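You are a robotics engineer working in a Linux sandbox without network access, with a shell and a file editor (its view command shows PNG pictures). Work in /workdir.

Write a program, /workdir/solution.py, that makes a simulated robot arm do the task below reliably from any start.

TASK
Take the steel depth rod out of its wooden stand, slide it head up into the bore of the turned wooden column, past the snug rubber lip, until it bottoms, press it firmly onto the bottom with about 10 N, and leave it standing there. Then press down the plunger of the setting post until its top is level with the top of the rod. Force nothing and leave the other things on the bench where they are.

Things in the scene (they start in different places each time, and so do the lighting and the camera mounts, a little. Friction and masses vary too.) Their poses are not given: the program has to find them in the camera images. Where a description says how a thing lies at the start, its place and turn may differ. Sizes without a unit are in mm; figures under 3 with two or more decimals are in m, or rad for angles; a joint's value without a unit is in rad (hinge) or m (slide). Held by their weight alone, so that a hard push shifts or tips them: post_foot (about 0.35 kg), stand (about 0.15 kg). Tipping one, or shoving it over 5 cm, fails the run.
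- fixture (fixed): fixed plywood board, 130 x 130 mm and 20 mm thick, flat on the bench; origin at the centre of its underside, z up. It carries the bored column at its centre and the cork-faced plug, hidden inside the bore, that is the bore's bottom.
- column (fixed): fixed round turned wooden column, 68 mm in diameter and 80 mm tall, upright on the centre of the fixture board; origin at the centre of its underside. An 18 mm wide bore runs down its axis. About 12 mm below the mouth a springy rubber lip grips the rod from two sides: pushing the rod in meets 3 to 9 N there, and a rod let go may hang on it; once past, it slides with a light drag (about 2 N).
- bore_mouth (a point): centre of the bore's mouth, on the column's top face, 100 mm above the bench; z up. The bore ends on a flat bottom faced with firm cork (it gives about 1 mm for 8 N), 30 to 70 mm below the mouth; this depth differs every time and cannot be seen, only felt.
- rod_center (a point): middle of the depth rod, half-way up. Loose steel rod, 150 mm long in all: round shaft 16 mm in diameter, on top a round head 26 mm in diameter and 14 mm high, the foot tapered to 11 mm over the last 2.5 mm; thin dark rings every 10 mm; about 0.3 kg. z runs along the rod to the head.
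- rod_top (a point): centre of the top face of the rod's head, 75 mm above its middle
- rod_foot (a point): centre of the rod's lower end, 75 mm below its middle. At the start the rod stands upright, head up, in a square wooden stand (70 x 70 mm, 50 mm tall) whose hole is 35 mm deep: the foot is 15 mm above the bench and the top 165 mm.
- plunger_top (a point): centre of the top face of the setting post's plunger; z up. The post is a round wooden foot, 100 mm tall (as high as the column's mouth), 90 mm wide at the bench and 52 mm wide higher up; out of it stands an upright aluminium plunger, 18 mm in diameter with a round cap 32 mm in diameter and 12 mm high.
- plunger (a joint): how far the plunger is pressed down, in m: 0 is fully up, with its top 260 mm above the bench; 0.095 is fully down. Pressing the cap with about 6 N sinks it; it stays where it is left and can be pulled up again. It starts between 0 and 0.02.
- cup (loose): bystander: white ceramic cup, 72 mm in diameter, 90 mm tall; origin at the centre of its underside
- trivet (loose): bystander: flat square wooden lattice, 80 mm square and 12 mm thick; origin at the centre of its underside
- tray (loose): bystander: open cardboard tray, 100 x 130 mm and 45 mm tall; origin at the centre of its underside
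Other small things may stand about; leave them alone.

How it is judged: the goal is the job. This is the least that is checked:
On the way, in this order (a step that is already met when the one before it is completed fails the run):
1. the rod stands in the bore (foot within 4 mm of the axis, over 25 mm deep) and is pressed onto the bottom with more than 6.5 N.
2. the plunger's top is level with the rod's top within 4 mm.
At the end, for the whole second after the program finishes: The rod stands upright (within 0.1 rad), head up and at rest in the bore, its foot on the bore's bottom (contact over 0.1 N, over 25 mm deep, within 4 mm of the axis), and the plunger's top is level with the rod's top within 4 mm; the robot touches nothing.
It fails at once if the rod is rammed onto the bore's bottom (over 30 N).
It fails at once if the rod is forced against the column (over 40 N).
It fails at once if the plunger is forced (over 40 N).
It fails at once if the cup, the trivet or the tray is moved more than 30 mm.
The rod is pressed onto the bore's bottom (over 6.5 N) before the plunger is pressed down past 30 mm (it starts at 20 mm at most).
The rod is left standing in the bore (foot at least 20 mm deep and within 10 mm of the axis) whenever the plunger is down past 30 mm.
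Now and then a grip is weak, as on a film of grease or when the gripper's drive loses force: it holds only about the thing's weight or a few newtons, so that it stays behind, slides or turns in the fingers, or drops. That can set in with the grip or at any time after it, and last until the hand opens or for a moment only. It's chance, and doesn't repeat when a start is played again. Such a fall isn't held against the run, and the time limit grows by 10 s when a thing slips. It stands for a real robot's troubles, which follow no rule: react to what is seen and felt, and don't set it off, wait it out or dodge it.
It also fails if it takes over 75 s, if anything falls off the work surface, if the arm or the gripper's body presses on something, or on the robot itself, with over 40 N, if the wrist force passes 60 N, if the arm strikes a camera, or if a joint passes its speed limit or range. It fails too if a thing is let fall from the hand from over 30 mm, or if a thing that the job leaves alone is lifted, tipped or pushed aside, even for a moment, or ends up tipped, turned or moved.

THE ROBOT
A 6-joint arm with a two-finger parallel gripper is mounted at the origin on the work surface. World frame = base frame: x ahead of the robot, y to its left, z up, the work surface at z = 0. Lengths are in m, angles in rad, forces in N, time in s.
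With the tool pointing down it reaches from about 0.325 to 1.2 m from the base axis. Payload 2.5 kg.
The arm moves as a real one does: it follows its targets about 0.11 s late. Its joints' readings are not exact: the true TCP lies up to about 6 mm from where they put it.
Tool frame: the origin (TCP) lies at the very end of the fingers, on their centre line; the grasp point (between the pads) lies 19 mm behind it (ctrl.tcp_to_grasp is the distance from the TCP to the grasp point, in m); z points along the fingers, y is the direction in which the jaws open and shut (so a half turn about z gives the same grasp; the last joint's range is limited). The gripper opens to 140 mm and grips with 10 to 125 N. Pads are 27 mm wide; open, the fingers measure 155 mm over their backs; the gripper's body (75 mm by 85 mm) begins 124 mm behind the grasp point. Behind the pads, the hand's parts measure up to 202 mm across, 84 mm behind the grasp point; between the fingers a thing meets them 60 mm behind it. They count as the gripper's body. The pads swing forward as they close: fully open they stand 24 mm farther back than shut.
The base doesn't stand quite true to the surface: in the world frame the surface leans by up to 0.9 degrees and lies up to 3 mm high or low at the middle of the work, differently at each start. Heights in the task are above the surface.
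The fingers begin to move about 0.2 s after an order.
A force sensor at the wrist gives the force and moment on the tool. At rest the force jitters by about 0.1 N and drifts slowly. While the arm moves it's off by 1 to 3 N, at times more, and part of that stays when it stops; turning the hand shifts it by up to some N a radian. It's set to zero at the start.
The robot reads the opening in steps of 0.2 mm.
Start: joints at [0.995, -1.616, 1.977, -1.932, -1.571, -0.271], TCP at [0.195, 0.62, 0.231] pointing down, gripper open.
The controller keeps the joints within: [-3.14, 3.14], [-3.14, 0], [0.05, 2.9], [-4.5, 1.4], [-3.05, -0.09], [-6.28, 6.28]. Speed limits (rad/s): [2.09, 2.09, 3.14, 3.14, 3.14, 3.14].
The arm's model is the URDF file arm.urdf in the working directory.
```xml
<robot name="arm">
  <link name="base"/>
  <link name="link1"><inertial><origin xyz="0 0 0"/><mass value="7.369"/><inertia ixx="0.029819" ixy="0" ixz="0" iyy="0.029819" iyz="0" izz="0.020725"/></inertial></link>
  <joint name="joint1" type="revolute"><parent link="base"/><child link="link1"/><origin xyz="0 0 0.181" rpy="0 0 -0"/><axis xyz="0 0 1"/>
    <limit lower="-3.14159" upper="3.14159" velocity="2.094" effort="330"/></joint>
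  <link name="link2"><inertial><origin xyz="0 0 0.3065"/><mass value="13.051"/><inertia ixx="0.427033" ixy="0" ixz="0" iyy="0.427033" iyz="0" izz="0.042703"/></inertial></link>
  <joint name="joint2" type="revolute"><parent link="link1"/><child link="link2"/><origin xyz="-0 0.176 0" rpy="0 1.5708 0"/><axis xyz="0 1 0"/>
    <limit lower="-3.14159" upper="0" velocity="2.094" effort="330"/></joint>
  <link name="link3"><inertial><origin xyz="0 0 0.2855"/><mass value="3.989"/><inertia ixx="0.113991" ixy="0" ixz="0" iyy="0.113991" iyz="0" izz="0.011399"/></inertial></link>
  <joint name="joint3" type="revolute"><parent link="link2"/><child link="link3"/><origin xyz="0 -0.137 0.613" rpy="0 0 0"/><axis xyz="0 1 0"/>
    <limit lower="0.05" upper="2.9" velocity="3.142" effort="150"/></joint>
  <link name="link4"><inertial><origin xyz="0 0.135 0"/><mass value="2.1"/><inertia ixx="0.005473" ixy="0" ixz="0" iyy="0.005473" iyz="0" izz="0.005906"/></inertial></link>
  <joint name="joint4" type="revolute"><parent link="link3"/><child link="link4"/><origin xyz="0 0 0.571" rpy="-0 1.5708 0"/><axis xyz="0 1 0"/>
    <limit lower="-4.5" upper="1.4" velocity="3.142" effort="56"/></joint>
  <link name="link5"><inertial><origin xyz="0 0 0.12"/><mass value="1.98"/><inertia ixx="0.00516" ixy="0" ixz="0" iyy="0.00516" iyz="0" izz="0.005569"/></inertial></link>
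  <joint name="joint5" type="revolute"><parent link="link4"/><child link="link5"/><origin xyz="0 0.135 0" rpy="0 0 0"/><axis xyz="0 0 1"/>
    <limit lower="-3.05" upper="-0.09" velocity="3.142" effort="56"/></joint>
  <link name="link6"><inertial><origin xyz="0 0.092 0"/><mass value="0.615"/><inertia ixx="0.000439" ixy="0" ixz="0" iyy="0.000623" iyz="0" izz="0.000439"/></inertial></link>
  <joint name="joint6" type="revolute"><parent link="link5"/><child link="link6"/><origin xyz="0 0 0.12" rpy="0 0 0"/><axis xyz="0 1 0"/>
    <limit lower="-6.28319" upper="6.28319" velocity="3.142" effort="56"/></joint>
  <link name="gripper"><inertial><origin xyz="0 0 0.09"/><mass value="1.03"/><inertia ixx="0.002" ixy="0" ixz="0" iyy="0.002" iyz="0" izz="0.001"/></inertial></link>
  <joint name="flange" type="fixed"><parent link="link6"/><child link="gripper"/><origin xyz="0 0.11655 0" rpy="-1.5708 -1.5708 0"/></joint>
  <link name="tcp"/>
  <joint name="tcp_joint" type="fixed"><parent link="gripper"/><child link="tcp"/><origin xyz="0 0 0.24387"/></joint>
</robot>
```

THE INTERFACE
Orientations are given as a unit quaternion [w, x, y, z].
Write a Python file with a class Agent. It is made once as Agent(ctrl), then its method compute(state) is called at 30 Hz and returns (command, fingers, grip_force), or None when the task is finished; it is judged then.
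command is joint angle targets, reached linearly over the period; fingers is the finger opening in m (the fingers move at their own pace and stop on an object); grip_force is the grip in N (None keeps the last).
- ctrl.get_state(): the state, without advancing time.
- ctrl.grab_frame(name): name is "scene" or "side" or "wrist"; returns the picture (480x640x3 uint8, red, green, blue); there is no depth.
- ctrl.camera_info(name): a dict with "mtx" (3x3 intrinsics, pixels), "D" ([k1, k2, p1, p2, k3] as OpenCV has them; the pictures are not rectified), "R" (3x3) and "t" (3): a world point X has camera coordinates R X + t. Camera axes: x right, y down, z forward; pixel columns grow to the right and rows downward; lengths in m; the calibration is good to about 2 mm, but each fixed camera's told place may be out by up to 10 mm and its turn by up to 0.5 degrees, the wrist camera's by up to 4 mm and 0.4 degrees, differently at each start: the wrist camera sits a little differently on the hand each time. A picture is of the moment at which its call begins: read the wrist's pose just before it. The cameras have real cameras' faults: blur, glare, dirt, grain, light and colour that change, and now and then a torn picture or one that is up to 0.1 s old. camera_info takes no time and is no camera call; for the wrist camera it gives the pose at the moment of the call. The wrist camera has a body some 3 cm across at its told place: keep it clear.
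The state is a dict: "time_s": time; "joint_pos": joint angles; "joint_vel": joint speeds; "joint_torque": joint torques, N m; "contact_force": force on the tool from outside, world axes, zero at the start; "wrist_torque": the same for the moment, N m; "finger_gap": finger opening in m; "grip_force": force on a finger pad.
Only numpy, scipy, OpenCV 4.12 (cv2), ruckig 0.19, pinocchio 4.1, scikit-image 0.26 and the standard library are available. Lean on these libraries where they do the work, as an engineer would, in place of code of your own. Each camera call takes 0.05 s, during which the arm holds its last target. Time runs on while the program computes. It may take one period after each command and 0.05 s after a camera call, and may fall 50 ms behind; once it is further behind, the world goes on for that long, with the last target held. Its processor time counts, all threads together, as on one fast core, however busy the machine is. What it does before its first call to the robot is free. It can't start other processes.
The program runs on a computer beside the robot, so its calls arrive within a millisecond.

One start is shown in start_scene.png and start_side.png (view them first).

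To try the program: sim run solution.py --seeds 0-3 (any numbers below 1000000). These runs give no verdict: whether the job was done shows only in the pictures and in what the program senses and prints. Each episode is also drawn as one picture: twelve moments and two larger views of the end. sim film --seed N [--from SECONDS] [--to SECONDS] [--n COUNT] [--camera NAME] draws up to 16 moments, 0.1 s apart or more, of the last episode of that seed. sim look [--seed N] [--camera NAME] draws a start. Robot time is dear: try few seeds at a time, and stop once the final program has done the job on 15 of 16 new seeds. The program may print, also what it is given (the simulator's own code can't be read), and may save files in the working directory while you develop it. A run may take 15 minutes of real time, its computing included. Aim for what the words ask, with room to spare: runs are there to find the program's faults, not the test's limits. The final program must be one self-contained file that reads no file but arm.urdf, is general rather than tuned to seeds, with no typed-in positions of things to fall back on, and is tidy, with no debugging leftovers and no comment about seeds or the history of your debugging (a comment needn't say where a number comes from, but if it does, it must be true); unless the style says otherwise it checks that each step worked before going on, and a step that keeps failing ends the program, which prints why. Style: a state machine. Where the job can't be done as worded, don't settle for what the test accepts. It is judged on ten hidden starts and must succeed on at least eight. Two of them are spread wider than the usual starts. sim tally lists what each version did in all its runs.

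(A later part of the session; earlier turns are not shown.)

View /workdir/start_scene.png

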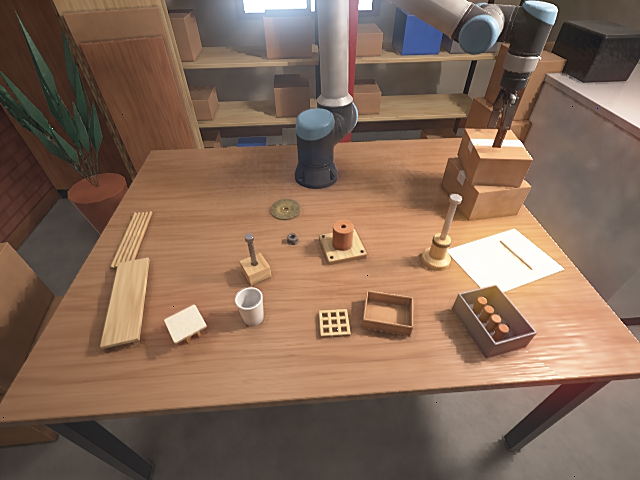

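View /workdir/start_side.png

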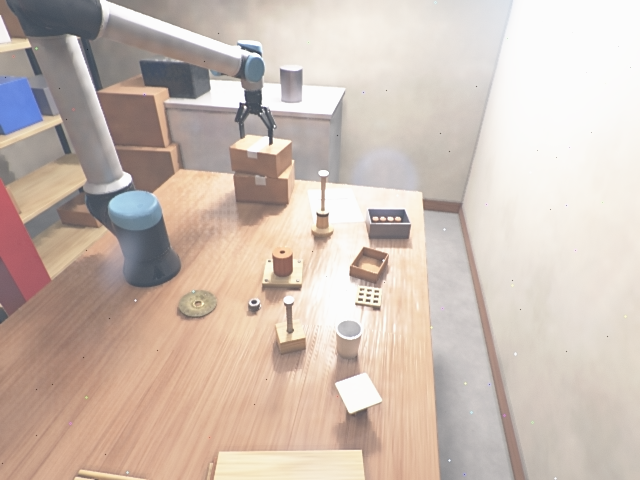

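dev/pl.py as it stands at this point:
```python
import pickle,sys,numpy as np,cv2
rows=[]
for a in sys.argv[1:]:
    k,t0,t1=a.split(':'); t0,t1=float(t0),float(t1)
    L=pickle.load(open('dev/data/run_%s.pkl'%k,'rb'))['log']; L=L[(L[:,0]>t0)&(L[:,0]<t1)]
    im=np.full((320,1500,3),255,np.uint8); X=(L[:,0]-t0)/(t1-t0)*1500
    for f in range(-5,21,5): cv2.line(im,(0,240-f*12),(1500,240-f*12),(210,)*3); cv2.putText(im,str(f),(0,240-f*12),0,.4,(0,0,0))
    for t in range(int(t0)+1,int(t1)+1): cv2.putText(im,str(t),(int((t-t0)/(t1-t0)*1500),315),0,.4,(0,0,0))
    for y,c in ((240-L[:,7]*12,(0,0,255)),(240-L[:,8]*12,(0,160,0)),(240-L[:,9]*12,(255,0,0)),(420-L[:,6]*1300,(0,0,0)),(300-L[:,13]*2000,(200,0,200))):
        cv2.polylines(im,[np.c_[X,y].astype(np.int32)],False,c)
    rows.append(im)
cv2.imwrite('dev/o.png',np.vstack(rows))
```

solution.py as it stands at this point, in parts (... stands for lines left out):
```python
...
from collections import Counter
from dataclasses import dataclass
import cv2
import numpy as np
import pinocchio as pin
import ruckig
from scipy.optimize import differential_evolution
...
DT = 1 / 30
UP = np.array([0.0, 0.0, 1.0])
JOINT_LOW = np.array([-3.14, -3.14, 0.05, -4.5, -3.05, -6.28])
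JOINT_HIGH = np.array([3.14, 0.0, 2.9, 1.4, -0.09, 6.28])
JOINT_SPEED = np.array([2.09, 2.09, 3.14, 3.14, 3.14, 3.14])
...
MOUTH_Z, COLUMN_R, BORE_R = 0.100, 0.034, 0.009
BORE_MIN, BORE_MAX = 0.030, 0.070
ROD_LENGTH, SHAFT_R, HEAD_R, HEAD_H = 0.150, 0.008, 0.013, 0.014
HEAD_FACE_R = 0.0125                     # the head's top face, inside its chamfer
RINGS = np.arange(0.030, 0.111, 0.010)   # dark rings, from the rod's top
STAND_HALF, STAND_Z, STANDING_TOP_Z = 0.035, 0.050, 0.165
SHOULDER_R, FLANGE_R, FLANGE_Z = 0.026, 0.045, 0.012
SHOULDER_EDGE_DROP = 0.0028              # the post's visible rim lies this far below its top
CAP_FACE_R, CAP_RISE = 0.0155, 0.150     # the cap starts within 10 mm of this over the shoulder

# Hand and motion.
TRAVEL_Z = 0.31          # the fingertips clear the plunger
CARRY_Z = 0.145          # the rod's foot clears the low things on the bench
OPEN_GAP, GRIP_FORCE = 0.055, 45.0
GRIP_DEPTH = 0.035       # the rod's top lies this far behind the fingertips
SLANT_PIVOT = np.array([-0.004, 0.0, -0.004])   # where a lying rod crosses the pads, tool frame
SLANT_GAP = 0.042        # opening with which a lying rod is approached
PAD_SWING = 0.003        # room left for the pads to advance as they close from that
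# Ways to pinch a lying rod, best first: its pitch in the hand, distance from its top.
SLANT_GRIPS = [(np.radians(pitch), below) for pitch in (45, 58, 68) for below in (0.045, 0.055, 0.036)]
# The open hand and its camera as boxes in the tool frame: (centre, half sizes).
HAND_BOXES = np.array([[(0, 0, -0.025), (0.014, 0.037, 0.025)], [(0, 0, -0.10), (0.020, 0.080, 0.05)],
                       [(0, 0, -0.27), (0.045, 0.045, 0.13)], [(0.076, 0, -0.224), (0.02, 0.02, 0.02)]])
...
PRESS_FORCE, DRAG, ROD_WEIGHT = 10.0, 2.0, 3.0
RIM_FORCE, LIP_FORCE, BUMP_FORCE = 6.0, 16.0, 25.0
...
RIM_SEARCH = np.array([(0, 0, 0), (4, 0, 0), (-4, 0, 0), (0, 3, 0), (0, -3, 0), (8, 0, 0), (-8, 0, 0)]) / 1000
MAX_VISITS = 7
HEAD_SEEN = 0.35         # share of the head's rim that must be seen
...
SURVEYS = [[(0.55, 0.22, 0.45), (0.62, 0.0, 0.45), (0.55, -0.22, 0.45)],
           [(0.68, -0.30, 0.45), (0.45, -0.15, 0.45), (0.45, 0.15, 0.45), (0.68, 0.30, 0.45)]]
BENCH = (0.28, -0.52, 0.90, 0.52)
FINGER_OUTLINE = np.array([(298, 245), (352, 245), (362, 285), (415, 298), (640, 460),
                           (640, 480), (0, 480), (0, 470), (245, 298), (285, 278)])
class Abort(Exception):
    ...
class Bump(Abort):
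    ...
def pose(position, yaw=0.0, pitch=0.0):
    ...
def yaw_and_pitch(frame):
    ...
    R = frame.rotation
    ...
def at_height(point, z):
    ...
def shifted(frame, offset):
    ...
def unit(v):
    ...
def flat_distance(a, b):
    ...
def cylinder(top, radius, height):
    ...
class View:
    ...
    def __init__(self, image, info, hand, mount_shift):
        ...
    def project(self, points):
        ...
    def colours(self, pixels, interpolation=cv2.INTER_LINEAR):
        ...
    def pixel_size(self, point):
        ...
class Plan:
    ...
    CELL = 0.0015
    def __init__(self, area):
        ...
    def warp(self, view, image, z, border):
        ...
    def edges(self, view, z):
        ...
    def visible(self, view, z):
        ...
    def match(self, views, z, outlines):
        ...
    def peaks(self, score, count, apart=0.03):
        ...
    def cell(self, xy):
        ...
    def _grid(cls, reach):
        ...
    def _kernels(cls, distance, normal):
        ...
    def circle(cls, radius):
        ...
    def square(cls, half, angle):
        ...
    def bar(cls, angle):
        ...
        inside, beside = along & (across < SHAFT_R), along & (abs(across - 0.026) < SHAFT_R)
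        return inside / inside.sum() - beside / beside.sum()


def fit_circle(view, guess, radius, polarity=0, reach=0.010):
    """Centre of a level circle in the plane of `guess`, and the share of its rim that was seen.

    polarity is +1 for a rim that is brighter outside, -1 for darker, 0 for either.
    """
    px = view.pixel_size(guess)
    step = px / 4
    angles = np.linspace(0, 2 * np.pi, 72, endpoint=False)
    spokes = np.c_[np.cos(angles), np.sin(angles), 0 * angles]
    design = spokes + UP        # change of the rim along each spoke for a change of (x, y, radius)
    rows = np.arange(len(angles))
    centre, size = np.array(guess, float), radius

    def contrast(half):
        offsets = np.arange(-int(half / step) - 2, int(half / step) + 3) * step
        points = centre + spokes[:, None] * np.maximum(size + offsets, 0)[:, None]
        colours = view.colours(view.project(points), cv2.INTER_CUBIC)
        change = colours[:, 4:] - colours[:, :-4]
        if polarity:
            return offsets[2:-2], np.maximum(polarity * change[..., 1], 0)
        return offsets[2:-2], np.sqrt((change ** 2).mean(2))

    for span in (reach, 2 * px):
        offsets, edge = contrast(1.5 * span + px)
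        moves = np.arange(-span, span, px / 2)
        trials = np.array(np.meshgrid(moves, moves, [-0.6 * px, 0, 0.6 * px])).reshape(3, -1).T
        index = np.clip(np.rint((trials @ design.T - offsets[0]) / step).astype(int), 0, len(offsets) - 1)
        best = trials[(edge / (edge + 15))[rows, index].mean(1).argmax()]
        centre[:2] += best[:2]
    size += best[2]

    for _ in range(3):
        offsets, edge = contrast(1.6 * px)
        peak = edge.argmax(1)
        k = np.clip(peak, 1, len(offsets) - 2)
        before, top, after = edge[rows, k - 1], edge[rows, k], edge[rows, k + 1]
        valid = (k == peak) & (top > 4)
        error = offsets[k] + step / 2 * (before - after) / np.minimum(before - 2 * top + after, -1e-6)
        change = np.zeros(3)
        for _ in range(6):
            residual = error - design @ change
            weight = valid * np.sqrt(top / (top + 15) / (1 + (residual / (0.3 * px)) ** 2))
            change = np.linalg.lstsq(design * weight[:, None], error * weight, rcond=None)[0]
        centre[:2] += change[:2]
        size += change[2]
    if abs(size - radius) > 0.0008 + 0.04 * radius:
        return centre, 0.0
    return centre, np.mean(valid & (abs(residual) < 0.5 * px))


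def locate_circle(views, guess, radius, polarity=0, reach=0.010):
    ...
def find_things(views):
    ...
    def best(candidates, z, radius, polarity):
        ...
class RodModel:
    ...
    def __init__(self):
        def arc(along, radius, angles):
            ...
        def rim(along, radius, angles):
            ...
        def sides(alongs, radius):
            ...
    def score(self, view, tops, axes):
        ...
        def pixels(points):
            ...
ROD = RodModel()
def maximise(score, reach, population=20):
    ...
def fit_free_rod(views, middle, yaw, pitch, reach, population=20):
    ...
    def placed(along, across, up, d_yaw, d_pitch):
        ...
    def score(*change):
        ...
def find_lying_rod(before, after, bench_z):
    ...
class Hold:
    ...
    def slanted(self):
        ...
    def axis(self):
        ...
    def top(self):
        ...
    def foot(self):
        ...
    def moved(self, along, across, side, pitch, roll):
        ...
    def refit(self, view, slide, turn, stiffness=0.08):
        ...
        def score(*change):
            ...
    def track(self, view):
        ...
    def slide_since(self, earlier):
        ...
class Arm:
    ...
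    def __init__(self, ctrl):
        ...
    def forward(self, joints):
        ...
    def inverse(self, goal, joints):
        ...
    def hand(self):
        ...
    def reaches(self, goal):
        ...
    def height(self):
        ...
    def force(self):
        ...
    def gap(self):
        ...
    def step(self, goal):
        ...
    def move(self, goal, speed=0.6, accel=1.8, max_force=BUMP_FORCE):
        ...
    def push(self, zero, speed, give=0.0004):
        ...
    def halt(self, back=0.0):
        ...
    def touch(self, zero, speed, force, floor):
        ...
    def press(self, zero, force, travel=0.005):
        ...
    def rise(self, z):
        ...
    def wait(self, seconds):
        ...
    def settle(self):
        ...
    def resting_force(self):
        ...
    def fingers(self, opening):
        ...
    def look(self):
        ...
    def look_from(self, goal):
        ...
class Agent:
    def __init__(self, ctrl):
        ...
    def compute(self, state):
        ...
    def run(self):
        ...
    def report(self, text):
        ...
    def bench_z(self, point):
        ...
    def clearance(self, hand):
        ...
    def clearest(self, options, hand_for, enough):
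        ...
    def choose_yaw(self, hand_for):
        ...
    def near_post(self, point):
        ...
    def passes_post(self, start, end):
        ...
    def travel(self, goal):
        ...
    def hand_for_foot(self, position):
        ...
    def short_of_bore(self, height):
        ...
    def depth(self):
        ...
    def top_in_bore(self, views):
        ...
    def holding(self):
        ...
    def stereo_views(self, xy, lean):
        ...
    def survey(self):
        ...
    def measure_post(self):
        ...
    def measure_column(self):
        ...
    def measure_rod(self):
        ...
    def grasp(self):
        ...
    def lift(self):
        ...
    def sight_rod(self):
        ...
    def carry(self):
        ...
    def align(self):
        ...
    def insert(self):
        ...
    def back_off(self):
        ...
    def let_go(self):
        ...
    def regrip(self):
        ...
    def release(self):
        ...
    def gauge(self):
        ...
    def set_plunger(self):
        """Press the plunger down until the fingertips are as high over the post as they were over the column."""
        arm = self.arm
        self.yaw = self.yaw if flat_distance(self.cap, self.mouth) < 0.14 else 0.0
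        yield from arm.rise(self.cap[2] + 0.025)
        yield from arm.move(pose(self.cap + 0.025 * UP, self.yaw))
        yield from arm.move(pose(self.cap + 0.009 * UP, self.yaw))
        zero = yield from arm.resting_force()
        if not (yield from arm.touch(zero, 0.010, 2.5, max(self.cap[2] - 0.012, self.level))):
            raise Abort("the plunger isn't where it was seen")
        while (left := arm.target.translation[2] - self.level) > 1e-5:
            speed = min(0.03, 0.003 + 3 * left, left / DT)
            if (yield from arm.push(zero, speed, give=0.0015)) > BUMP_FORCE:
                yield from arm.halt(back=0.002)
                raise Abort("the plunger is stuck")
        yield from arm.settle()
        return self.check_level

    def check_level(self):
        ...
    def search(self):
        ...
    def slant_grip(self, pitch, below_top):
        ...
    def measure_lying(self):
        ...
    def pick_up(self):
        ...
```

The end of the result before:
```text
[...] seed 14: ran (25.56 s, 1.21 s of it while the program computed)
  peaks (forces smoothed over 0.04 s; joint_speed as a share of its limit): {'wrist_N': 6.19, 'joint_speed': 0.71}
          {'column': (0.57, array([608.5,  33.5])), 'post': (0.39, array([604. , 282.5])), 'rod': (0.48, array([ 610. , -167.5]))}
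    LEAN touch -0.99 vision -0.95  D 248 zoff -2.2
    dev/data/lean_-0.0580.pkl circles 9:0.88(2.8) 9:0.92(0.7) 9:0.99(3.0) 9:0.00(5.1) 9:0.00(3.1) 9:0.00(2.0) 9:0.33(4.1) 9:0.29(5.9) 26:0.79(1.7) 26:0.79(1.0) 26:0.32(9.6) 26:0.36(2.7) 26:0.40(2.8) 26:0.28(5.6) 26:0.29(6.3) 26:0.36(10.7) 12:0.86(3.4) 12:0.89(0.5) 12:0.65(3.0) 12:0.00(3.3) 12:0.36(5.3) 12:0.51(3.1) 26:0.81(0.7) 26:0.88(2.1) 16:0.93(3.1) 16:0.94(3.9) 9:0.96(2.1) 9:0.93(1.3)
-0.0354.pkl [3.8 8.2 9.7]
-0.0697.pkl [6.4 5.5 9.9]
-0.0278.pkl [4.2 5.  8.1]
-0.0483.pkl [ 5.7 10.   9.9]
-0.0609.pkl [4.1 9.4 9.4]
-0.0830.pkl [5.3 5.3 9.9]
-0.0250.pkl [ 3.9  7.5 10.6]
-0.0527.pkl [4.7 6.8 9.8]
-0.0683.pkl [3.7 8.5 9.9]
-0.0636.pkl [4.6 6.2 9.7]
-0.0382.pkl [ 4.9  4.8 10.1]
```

```bash
cd /workdir; cat > dev/t4.py <<'E'
import sys,pickle,glob,time; sys.path.insert(0,'.')
from solution import *
np.set_printoptions(precision=2,suppress=True)
def V(s): return View(s['img'],s['info'],pin.SE3(s['T']),np.zeros(3))
T={'lean_-0.0354':-1.92,'lean_-0.0697':-.48,'lean_-0.0253':-.47,'lean_-0.0117':-1.34,'lean_-0.0545':1.4,'lean_-0.0580':-.99,'run_-0.0830':0.,'run_-0.0636':-.5,'run_-0.0382':-2.75}
def sweep(vs,c,r0,r1,zs):
    a,r=np.meshgrid(np.linspace(0,2*np.pi,400),np.arange(r0,r1,.001)); out=[]
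    ims=[v.image[...,1] for v in vs]; ims=[cv2.GaussianBlur(i,(0,0),.8)-cv2.GaussianBlur(i,(0,0),3) for i in ims]
    best=[]
    for z in zs:
        row=[]
        for d in np.arange(-.001,.0011,.0005):
            P=c+np.stack([r*np.cos(a),r*np.sin(a),0*r+z],-1)
            A,B=[cv2.remap(i,v.project(P+[s*d,0,0]).astype(np.float32),None,cv2.INTER_CUBIC) for i,v,s in zip(ims,vs,(1,-1))]
            A,B=np.tanh(A/4),np.tanh(B/4); row.append(np.corrcoef(A.ravel(),B.ravel())[0,1])
        best.append(max(row))
    return zs[np.argmax(best)]+c[2],max(best)
ims=[]
for k,t in T.items():
    D=pickle.load(open('dev/data/%s.pkl'%k,'rb')); S=[V(s) for s in D['shots'][:7]]; m,sh=D['mouth'],D['shoulder']
    P,C=S[3:5],S[5:7]
    def L(vs,g,r,p):
        x=locate_circle(vs,g,r,p); return np.full(3,np.nan) if x is None else x
    b=L(C,m,BORE_R,1); rim=L(C,m,COLUMN_R-.0005,0); s=L(P,sh,SHOULDER_R,-1); fl=L(P,sh-.088*UP,FLANGE_R-.0005,0)
    zs=np.arange(-.006,.008,.0002)
    ct,q1=sweep(C,b,.012,.031,zs); pt,q2=sweep(P,s,.011,.023,zs); bd,q3=sweep(C,b-.08*UP,.04,.064,zs)
    print(k,'r %.2f %.2f'%(np.hypot(*m[:2]),np.hypot(*sh[:2])),'err %.2f'%((s[2]+.0028-b[2])*1e3-t),'| rel bore: rim %.2f tex %.2f(%.2f) board %.2f(%.2f)| rel shoulder: tex %.2f(%.2f) flange %.2f'%((rim[2]-b[2])*1e3,(ct-b[2])*1e3,q1,(bd-b[2])*1e3,q3,(pt-s[2])*1e3,q2,(fl[2]-s[2])*1e3),'| tex err %.2f'%((pt-ct)*1e3-t))
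    if k in('lean_-0.0117','lean_-0.0697','lean_-0.0354'):
        ims.append(np.hstack([cv2.resize(cv2.getRectSubPix(v.image.astype(np.uint8),(80,80),tuple(v.project(p))),(400,400),interpolation=cv2.INTER_CUBIC) for v,p in ((P[0],s),(P[1],s),(C[0],b),(C[1],b))]))
cv2.imwrite('dev/o.png',np.vstack(ims)[...,::-1])
E
OMP_NUM_THREADS=1 python3 dev/t4.py
```

View /workdir/dev/o.png

```text
lean_-0.0354 r 0.52 0.54 err 1.06 | rel bore: rim 0.14 tex -2.80(0.86) board -79.40(0.41)| rel shoulder: tex 2.80(0.34) flange -80.96 | tex err 3.86
lean_-0.0697 r 0.47 0.47 err 1.49 | rel bore: rim -0.76 tex -0.80(0.76) board -80.00(0.40)| rel shoulder: tex 1.80(0.33) flange -78.95 | tex err 1.29
lean_-0.0253 r 0.58 0.64 err 0.22 | rel bore: rim -1.51 tex -0.40(0.89) board -78.60(0.42)| rel shoulder: tex 2.20(0.32) flange -82.01 | tex err 0.02
lean_-0.0117 r 0.46 0.48 err 2.41 | rel bore: rim 3.30 tex 1.80(0.75) board -76.60(0.42)| rel shoulder: tex 3.00(0.22) flange -81.77 | tex err 0.81
lean_-0.0545 r 0.57 0.61 err -0.52 | rel bore: rim -1.16 tex -2.80(0.77) board -79.00(0.34)| rel shoulder: tex 3.00(0.39) flange -79.67 | tex err 2.48
lean_-0.0580 r 0.61 0.67 err 0.06 | rel bore: rim -0.99 tex -1.60(0.77) board -80.20(0.41)| rel shoulder: tex 2.80(0.47) flange -79.27 | tex err 1.66
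run_-0.0830 r 0.62 0.70 err -0.09 | rel bore: rim 1.22 tex -1.80(0.76) board -80.80(0.39)| rel shoulder: tex 2.80(0.09) flange -79.52 | tex err 1.71
run_-0.0636 r 0.65 0.67 err 0.14 | rel bore: rim -1.21 tex -2.60(0.91) board -78.40(0.31)| rel shoulder: tex 2.20(0.43) flange nan | tex err 2.14
run_-0.0382 r 0.64 0.71 err 0.53 | rel bore: rim 0.78 tex -1.20(0.81) board -80.00(0.42)| rel shoulder: tex 3.20(0.43) flange -82.61 | tex err 2.13
```

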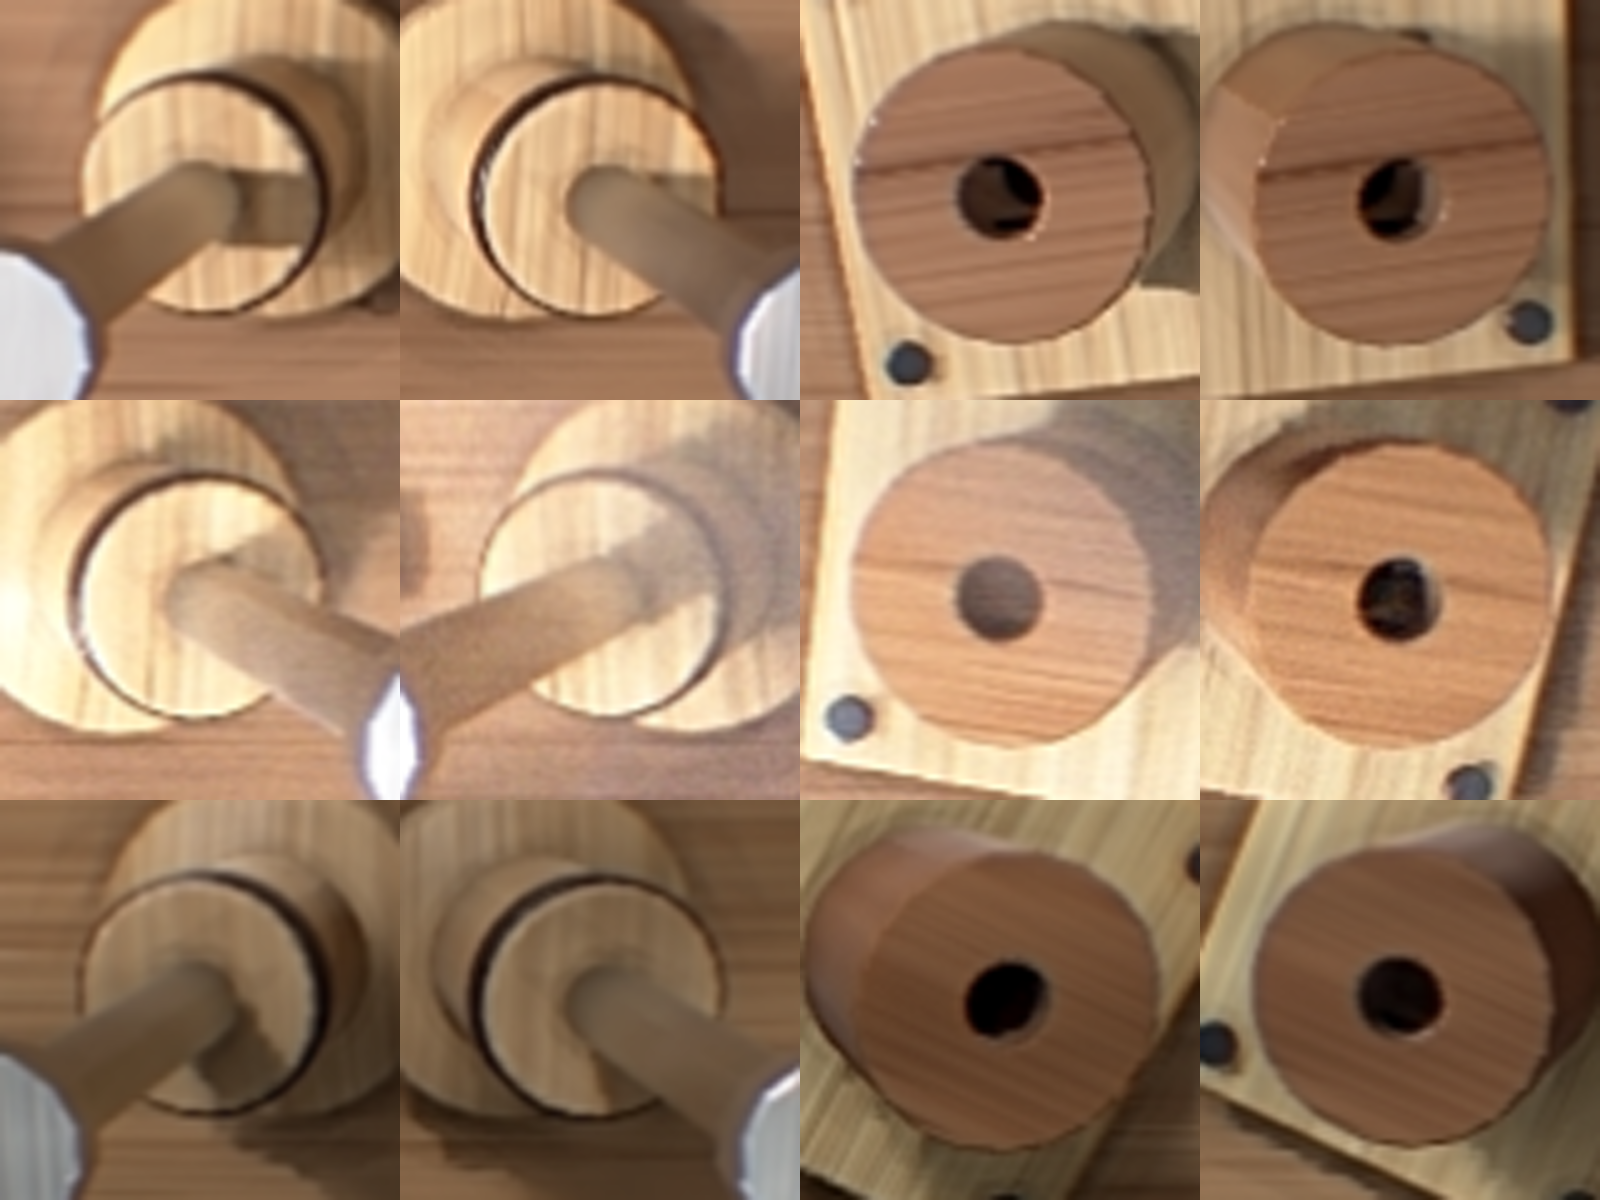

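```bash
cd /workdir; cat > dev/t5.py <<'E'
import sys,pickle,glob,time; sys.path.insert(0,'.')
src=open('solution.py').read().replace("valid = (k == peak) & (top > 4)","valid = (k == peak) & (top > 4) & (SG*(spokes @ unit((centre-view.eye)*[1,1,0])) < LIM)").replace("return centre, np.mean(valid & (abs(residual) < 0.5 * px))","return centre, 1.")
exec(src)
np.set_printoptions(precision=2,suppress=True,linewidth=160)
def V(s): return View(s['img'],s['info'],pin.SE3(s['T']),np.zeros(3))
T={'lean_-0.0354':-1.92,'lean_-0.0697':-.48,'lean_-0.0253':-.47,'lean_-0.0117':-1.34,'lean_-0.0545':1.4,'lean_-0.0580':-.99,'run_-0.0830':0.,'run_-0.0636':-.5,'run_-0.0382':-2.75}
R={}
for k,t in T.items():
    D=pickle.load(open('dev/data/%s.pkl'%k,'rb')); S=[V(s) for s in D['shots'][:7]]; m,sh=D['mouth'],D['shoulder']
    P,C=S[3:5],S[5:7]
    def L(vs,g,r,p):
        x=locate_circle(vs,g,r,p); return np.full(3,np.nan) if x is None else x
    SG,LIM=1,2; s=L(P,sh,SHOULDER_R,-1)
    for LIM in (2,.7,.4,.1):
        SG=1; R.setdefault(('bore',LIM),[]).append((s[2]+.0028-L(C,m,BORE_R,1)[2])*1e3-t)
        SG=-1; R.setdefault(('rim',LIM),[]).append((s[2]+.0028-L(C,m,COLUMN_R-.0005,0)[2])*1e3-t)
for LIM in (2,.7,.4,.1): R['avg',LIM]=(np.array(R['bore',LIM])+R['rim',LIM])/2
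for k,v in sorted(R.items()): print(k,np.array(v),'mean %.2f sd %.2f'%(np.nanmean(v),np.nanstd(v)))
E
OMP_NUM_THREADS=1 python3 dev/t5.py
```

```text
('avg', 0.1) [ 1.63  2.18  1.41 -0.06  1.18  1.67 -0.81  1.07  1.8 ] mean 1.12 sd 0.90
('avg', 0.4) [ 1.83  2.54  1.7   0.05  0.99  1.59 -0.74  1.37  1.93] mean 1.25 sd 0.96
('avg', 0.7) [ 1.92  2.83  1.43 -0.2   0.58  1.34 -0.62  1.19  1.05] mean 1.06 sd 0.99
('avg', 2) [ 0.99  1.86  0.97  0.76  0.06  0.55 -0.7   0.75  0.14] mean 0.60 sd 0.68
('bore', 0.1) [ 0.69  2.18  0.19  0.51 -0.03  0.36  0.15  0.53  1.82] mean 0.71 sd 0.72
('bore', 0.4) [ 0.81  2.06  0.18  0.43 -0.08  0.26  0.35  0.97  1.78] mean 0.75 sd 0.70
('bore', 0.7) [ 0.93  2.07 -0.08 -0.29 -0.45 -0.07  0.28  0.44  1.08] mean 0.43 sd 0.76
('bore', 2) [ 1.06  1.49  0.22  2.41 -0.52  0.06 -0.09  0.14  0.53] mean 0.59 sd 0.86
('rim', 0.1) [ 2.56  2.18  2.63 -0.63  2.38  2.98 -1.77  1.61  1.79] mean 1.53 sd 1.53
('rim', 0.4) [ 2.84  3.01  3.22 -0.32  2.07  2.92 -1.84  1.78  2.08] mean 1.75 sd 1.62
('rim', 0.7) [ 2.91  3.59  2.95 -0.11  1.61  2.76 -1.51  1.93  1.03] mean 1.68 sd 1.56
('rim', 2) [ 0.92  2.24  1.72 -0.89  0.64  1.04 -1.31  1.36 -0.25] mean 0.61 sd 1.13
```

```bash
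cd /workdir; cat dev/ed.py - > dev/e4.py <<'E'
rep('''    polarity is +1 for a rim that is brighter outside, -1 for darker, 0 for either.
''','''    polarity is -1 for a rim that is darker outside, 0 for any contrast and +1 for a dark hole.
    A hole's far wall may be lit, so that side is left out of the final fit.
''')
rep('''    size += best[2]

''','''    size += best[2]

    used = (polarity <= 0) | (spokes @ unit((centre - view.eye) * [1, 1, 0] + 1e-9) < 0.55)
''')
rep("valid = (k == peak) & (top > 4)","valid = used & (k == peak) & (top > 4)")
rep("np.mean(valid & (abs(residual) < 0.5 * px))","np.mean((valid & (abs(residual) < 0.5 * px))[used])")
rep("SHOULDER_EDGE_DROP = 0.0028              # the post's visible rim lies this far below its top","SHOULDER_EDGE_DROP = 0.0023              # the post's dark rim is seen this far below its top")
rep("arm.target.translation[2] - self.level) > 1e-5","arm.target.translation[2] - self.level + SPRING_BACK) > 1e-5")
rep("GRIP_DEPTH = 0.035 ","SPRING_BACK = 0.0003     # the hand yields this much under the plunger's resistance\nGRIP_DEPTH = 0.035 ")
save()
E
python3 dev/e4.py; OMP_NUM_THREADS=1 python3 dev/t4.py | cut -c1-40; cat > dev/weak.txt <<'E'
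_B=Agent
class Agent(_B):
    t0=None; over=False
    def report(s,t):
        _B.report(s,t)
        if t=='insert' and s.t0 is None:
            k='%.4f'%s.arm.ctrl.camera_info('scene')['t'][0]
            d,s.g={'-0.0253':(.5,.0256),'-0.0117':(3.3,.0257),'-0.0545':(1.5,.0258),'-0.0580':(.2,.0275)}[k]; s.t0=s.arm.state['time_s']+d
    def compute(s,st):
        r=_B.compute(s,st)
        if r is not None and s.t0 and st['time_s']>s.t0 and not s.over:
            if r[1]>.03 or (s.g>.027 and st['time_s']>s.t0+.6): s.over=True
            else: return r[0],s.g,r[2]
        return r
E
cat solution.py dev/tail.txt dev/weak.txt > dev/d.py; sim run dev/d.py --seeds 11-14 | grep -v -e circles -e "0.003 pivot" -e "'column'" -e measure_ -e survey;  python3 dev/pl.py -0.0253:19:45 -0.0117:19:45 -0.0545:19:45 -0.0580:19:45
```

View /workdir/dev/o.png

```text
lean_-0.0354 r 0.52 0.54 err 0.71 | rel 
lean_-0.0697 r 0.47 0.47 err 2.03 | rel 
lean_-0.0253 r 0.58 0.64 err -0.00 | rel
lean_-0.0117 r 0.46 0.48 err -0.00 | rel
lean_-0.0545 r 0.57 0.61 err -0.09 | rel
lean_-0.0580 r 0.61 0.67 err 0.08 | rel 
run_-0.0830 r 0.62 0.70 err 0.71 | rel b
run_-0.0636 r 0.65 0.67 err 0.64 | rel b
run_-0.0382 r 0.64 0.71 err 1.66 | rel b
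seed 11: ran (40.78 s, 1.45 s of it while the program computed)
  peaks (forces smoothed over 0.04 s; joint_speed as a share of its limit): {'wrist_N': 9.6, 'joint_speed': 0.63}
  printed:
     14.5 s  grasp
          refit#9 0.002 pivot [  0.   -0.1 -26.5] foot [  0.    1.3 116.5] pitch 0.0 q 0.64
     16.7 s  lift
          refit#10 0.035 pivot [  0.   -0.  -26.5] foot [  0.5   1.3 116.5] pitch 0.2 q 0.69
     17.6 s  carry
     20.1 s  align
          refit#11 0.035 pivot [ -0.    0.1 -26.2] foot [  0.3   1.6 116.8] pitch 0.1 q 0.68
     21.7 s  insert
     26.9 s  bottom felt 35 mm down
     26.9 s  release
     28.2 s  gauge
     31.8 s  the rod's top is 117.2 mm above the mouth
     31.8 s  set_plunger
     37.2 s  check_level
     38.7 s  the plunger is +0.4 mm from level
     39.5 s  done
    mouth [580.7  46.1 101.2] shoulder [594.2 258.4 100.2] cap [593.2 259.6 217.8] shift [ 4.4 -1.5  0. ]
seed 12: ran (45.8 s, 1.47 s of it while the program computed)
  peaks (forces smoothed over 0.04 s; joint_speed as a share of its limit): {'wrist_N': 9.79, 'joint_speed': 0.63}
  printed:
     14.4 s  grasp
          refit#9 0.002 pivot [ -0.4   0.9 -26.3] foot [  1.2   1.  116.7] pitch 0.6 q 0.50
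     16.6 s  lift
          refit#10 0.035 pivot [ -0.5   1.1 -26.4] foot [  1.3   1.  116.6] pitch 0.7 q 0.55
     17.5 s  carry
     19.7 s  align
          refit#11 0.035 pivot [ -0.6   1.1 -26.2] foot [  1.4   1.  116.8] pitch 0.8 q 0.53
     21.3 s  insert
     32.2 s  bottom felt 42 mm down
     32.2 s  release
     33.6 s  gauge
     36.9 s  the rod's top is 111.5 mm above the mouth
     36.9 s  set_plunger
     42.2 s  check_level
     43.7 s  the plunger is +0.3 mm from level
     44.5 s  done
    mouth [455.9 -38.4 106.9] shoulder [451.9 158.6 105.2] cap [450.3 159.  217.1] shift [0.5 1.4 0. ]
seed 13: ran (49.51 s, 1.62 s of it while the program computed)
  peaks (forces smoothed over 0.04 s; joint_speed as a share of its limit): {'wrist_N': 9.66, 'joint_speed': 0.63}
  printed:
     14.7 s  grasp
          refit#9 0.002 pivot [ -0.    0.1 -27.4] foot [ -1.3   0.1 115.6] pitch -0.5 q 0.66
     16.9 s  lift
          refit#10 0.035 pivot [ -0.1   0.1 -27.3] foot [ -1.2   0.2 115.7] pitch -0.4 q 0.68
     17.7 s  carry
     20.0 s  align
          refit#11 0.035 pivot [ -0.1   0.1 -27.3] foot [ -1.1   0.2 115.7] pitch -0.4 q 0.66
     21.6 s  insert
          refit#12 0.035 pivot [ -0.   -0.1 -38.1] foot [ -1.   -0.9 104.9] pitch -0.4 q 0.54
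     30.0 s  the rod slides in the fingers
     30.0 s  regrip
          free#13 q 0.47 [562.6  86.6 145.9] yaw 0.1 pitch 0.3
     31.8 s  grasp
          refit#14 0.002 pivot [ -0.9  -0.  -29.5] foot [ -0.3  -1.1 113.5] pitch 0.3 q 0.57
     33.9 s  insert
     35.2 s  bottom felt 36 mm down
     35.2 s  release
     36.5 s  gauge
     40.4 s  the rod's top is 112.9 mm above the mouth
     40.4 s  set_plunger
     45.9 s  check_level
     47.4 s  the plunger is +0.3 mm from level
     48.2 s  done
    mouth [563.7  86.  108. ] shoulder [511.4 327.5 108.8] cap [511.3 327.1 222. ] shift [ 1. -2.  0.]
seed 14: ran (45.6 s, 1.67 s of it while the program computed)
  peaks (forces smoothed over 0.04 s; joint_speed as a share of its limit): {'wrist_N': 9.8, 'joint_speed': 0.63}
  printed:
     14.6 s  grasp
          refit#9 0.002 pivot [ -0.2   0.5 -26.4] foot [  0.7   1.4 116.6] pitch 0.4 q 0.60
     16.8 s  lift
          refit#10 0.035 pivot [ -0.2   0.7 -26.9] foot [  1.    0.9 116.1] pitch 0.5 q 0.67
     17.7 s  carry
     19.9 s  align
          refit#11 0.035 pivot [ -0.3   0.6 -26.5] foot [  0.8   1.1 116.5] pitch 0.4 q 0.64
     21.5 s  insert
     22.6 s  the rod has left the fingers
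     22.6 s  search
          free#14 q 0.38 [613.6  33.8 129.3] yaw 0.4 pitch -0.2
     26.8 s  grasp
          refit#15 0.002 pivot [  0.9   0.3 -26.1] foot [ -0.3   0.3 116.9] pitch -0.5 q 0.45
     29.9 s  insert
     31.2 s  bottom felt 55 mm down
     31.2 s  release
     32.4 s  gauge
     36.2 s  the rod's top is 96.1 mm above the mouth
     36.2 s  set_plunger
     42.0 s  check_level
     43.5 s  the plunger is +0.4 mm from level
     44.3 s  done
    mouth [612.7  33.2 106.1] shoulder [606.3 281.6 104.7] cap [604.8 281.7 201.2] shift [ 2.9 -0.2  0. ]
seed 11 drawn, picture: /workdir/pics/film_41_11.png
seed 12 drawn, picture: /workdir/pics/film_41_12.png
seed 13 drawn, picture: /workdir/pics/film_41_13.png
seed 14 drawn, picture: /workdir/pics/film_41_14.png
4 run
```

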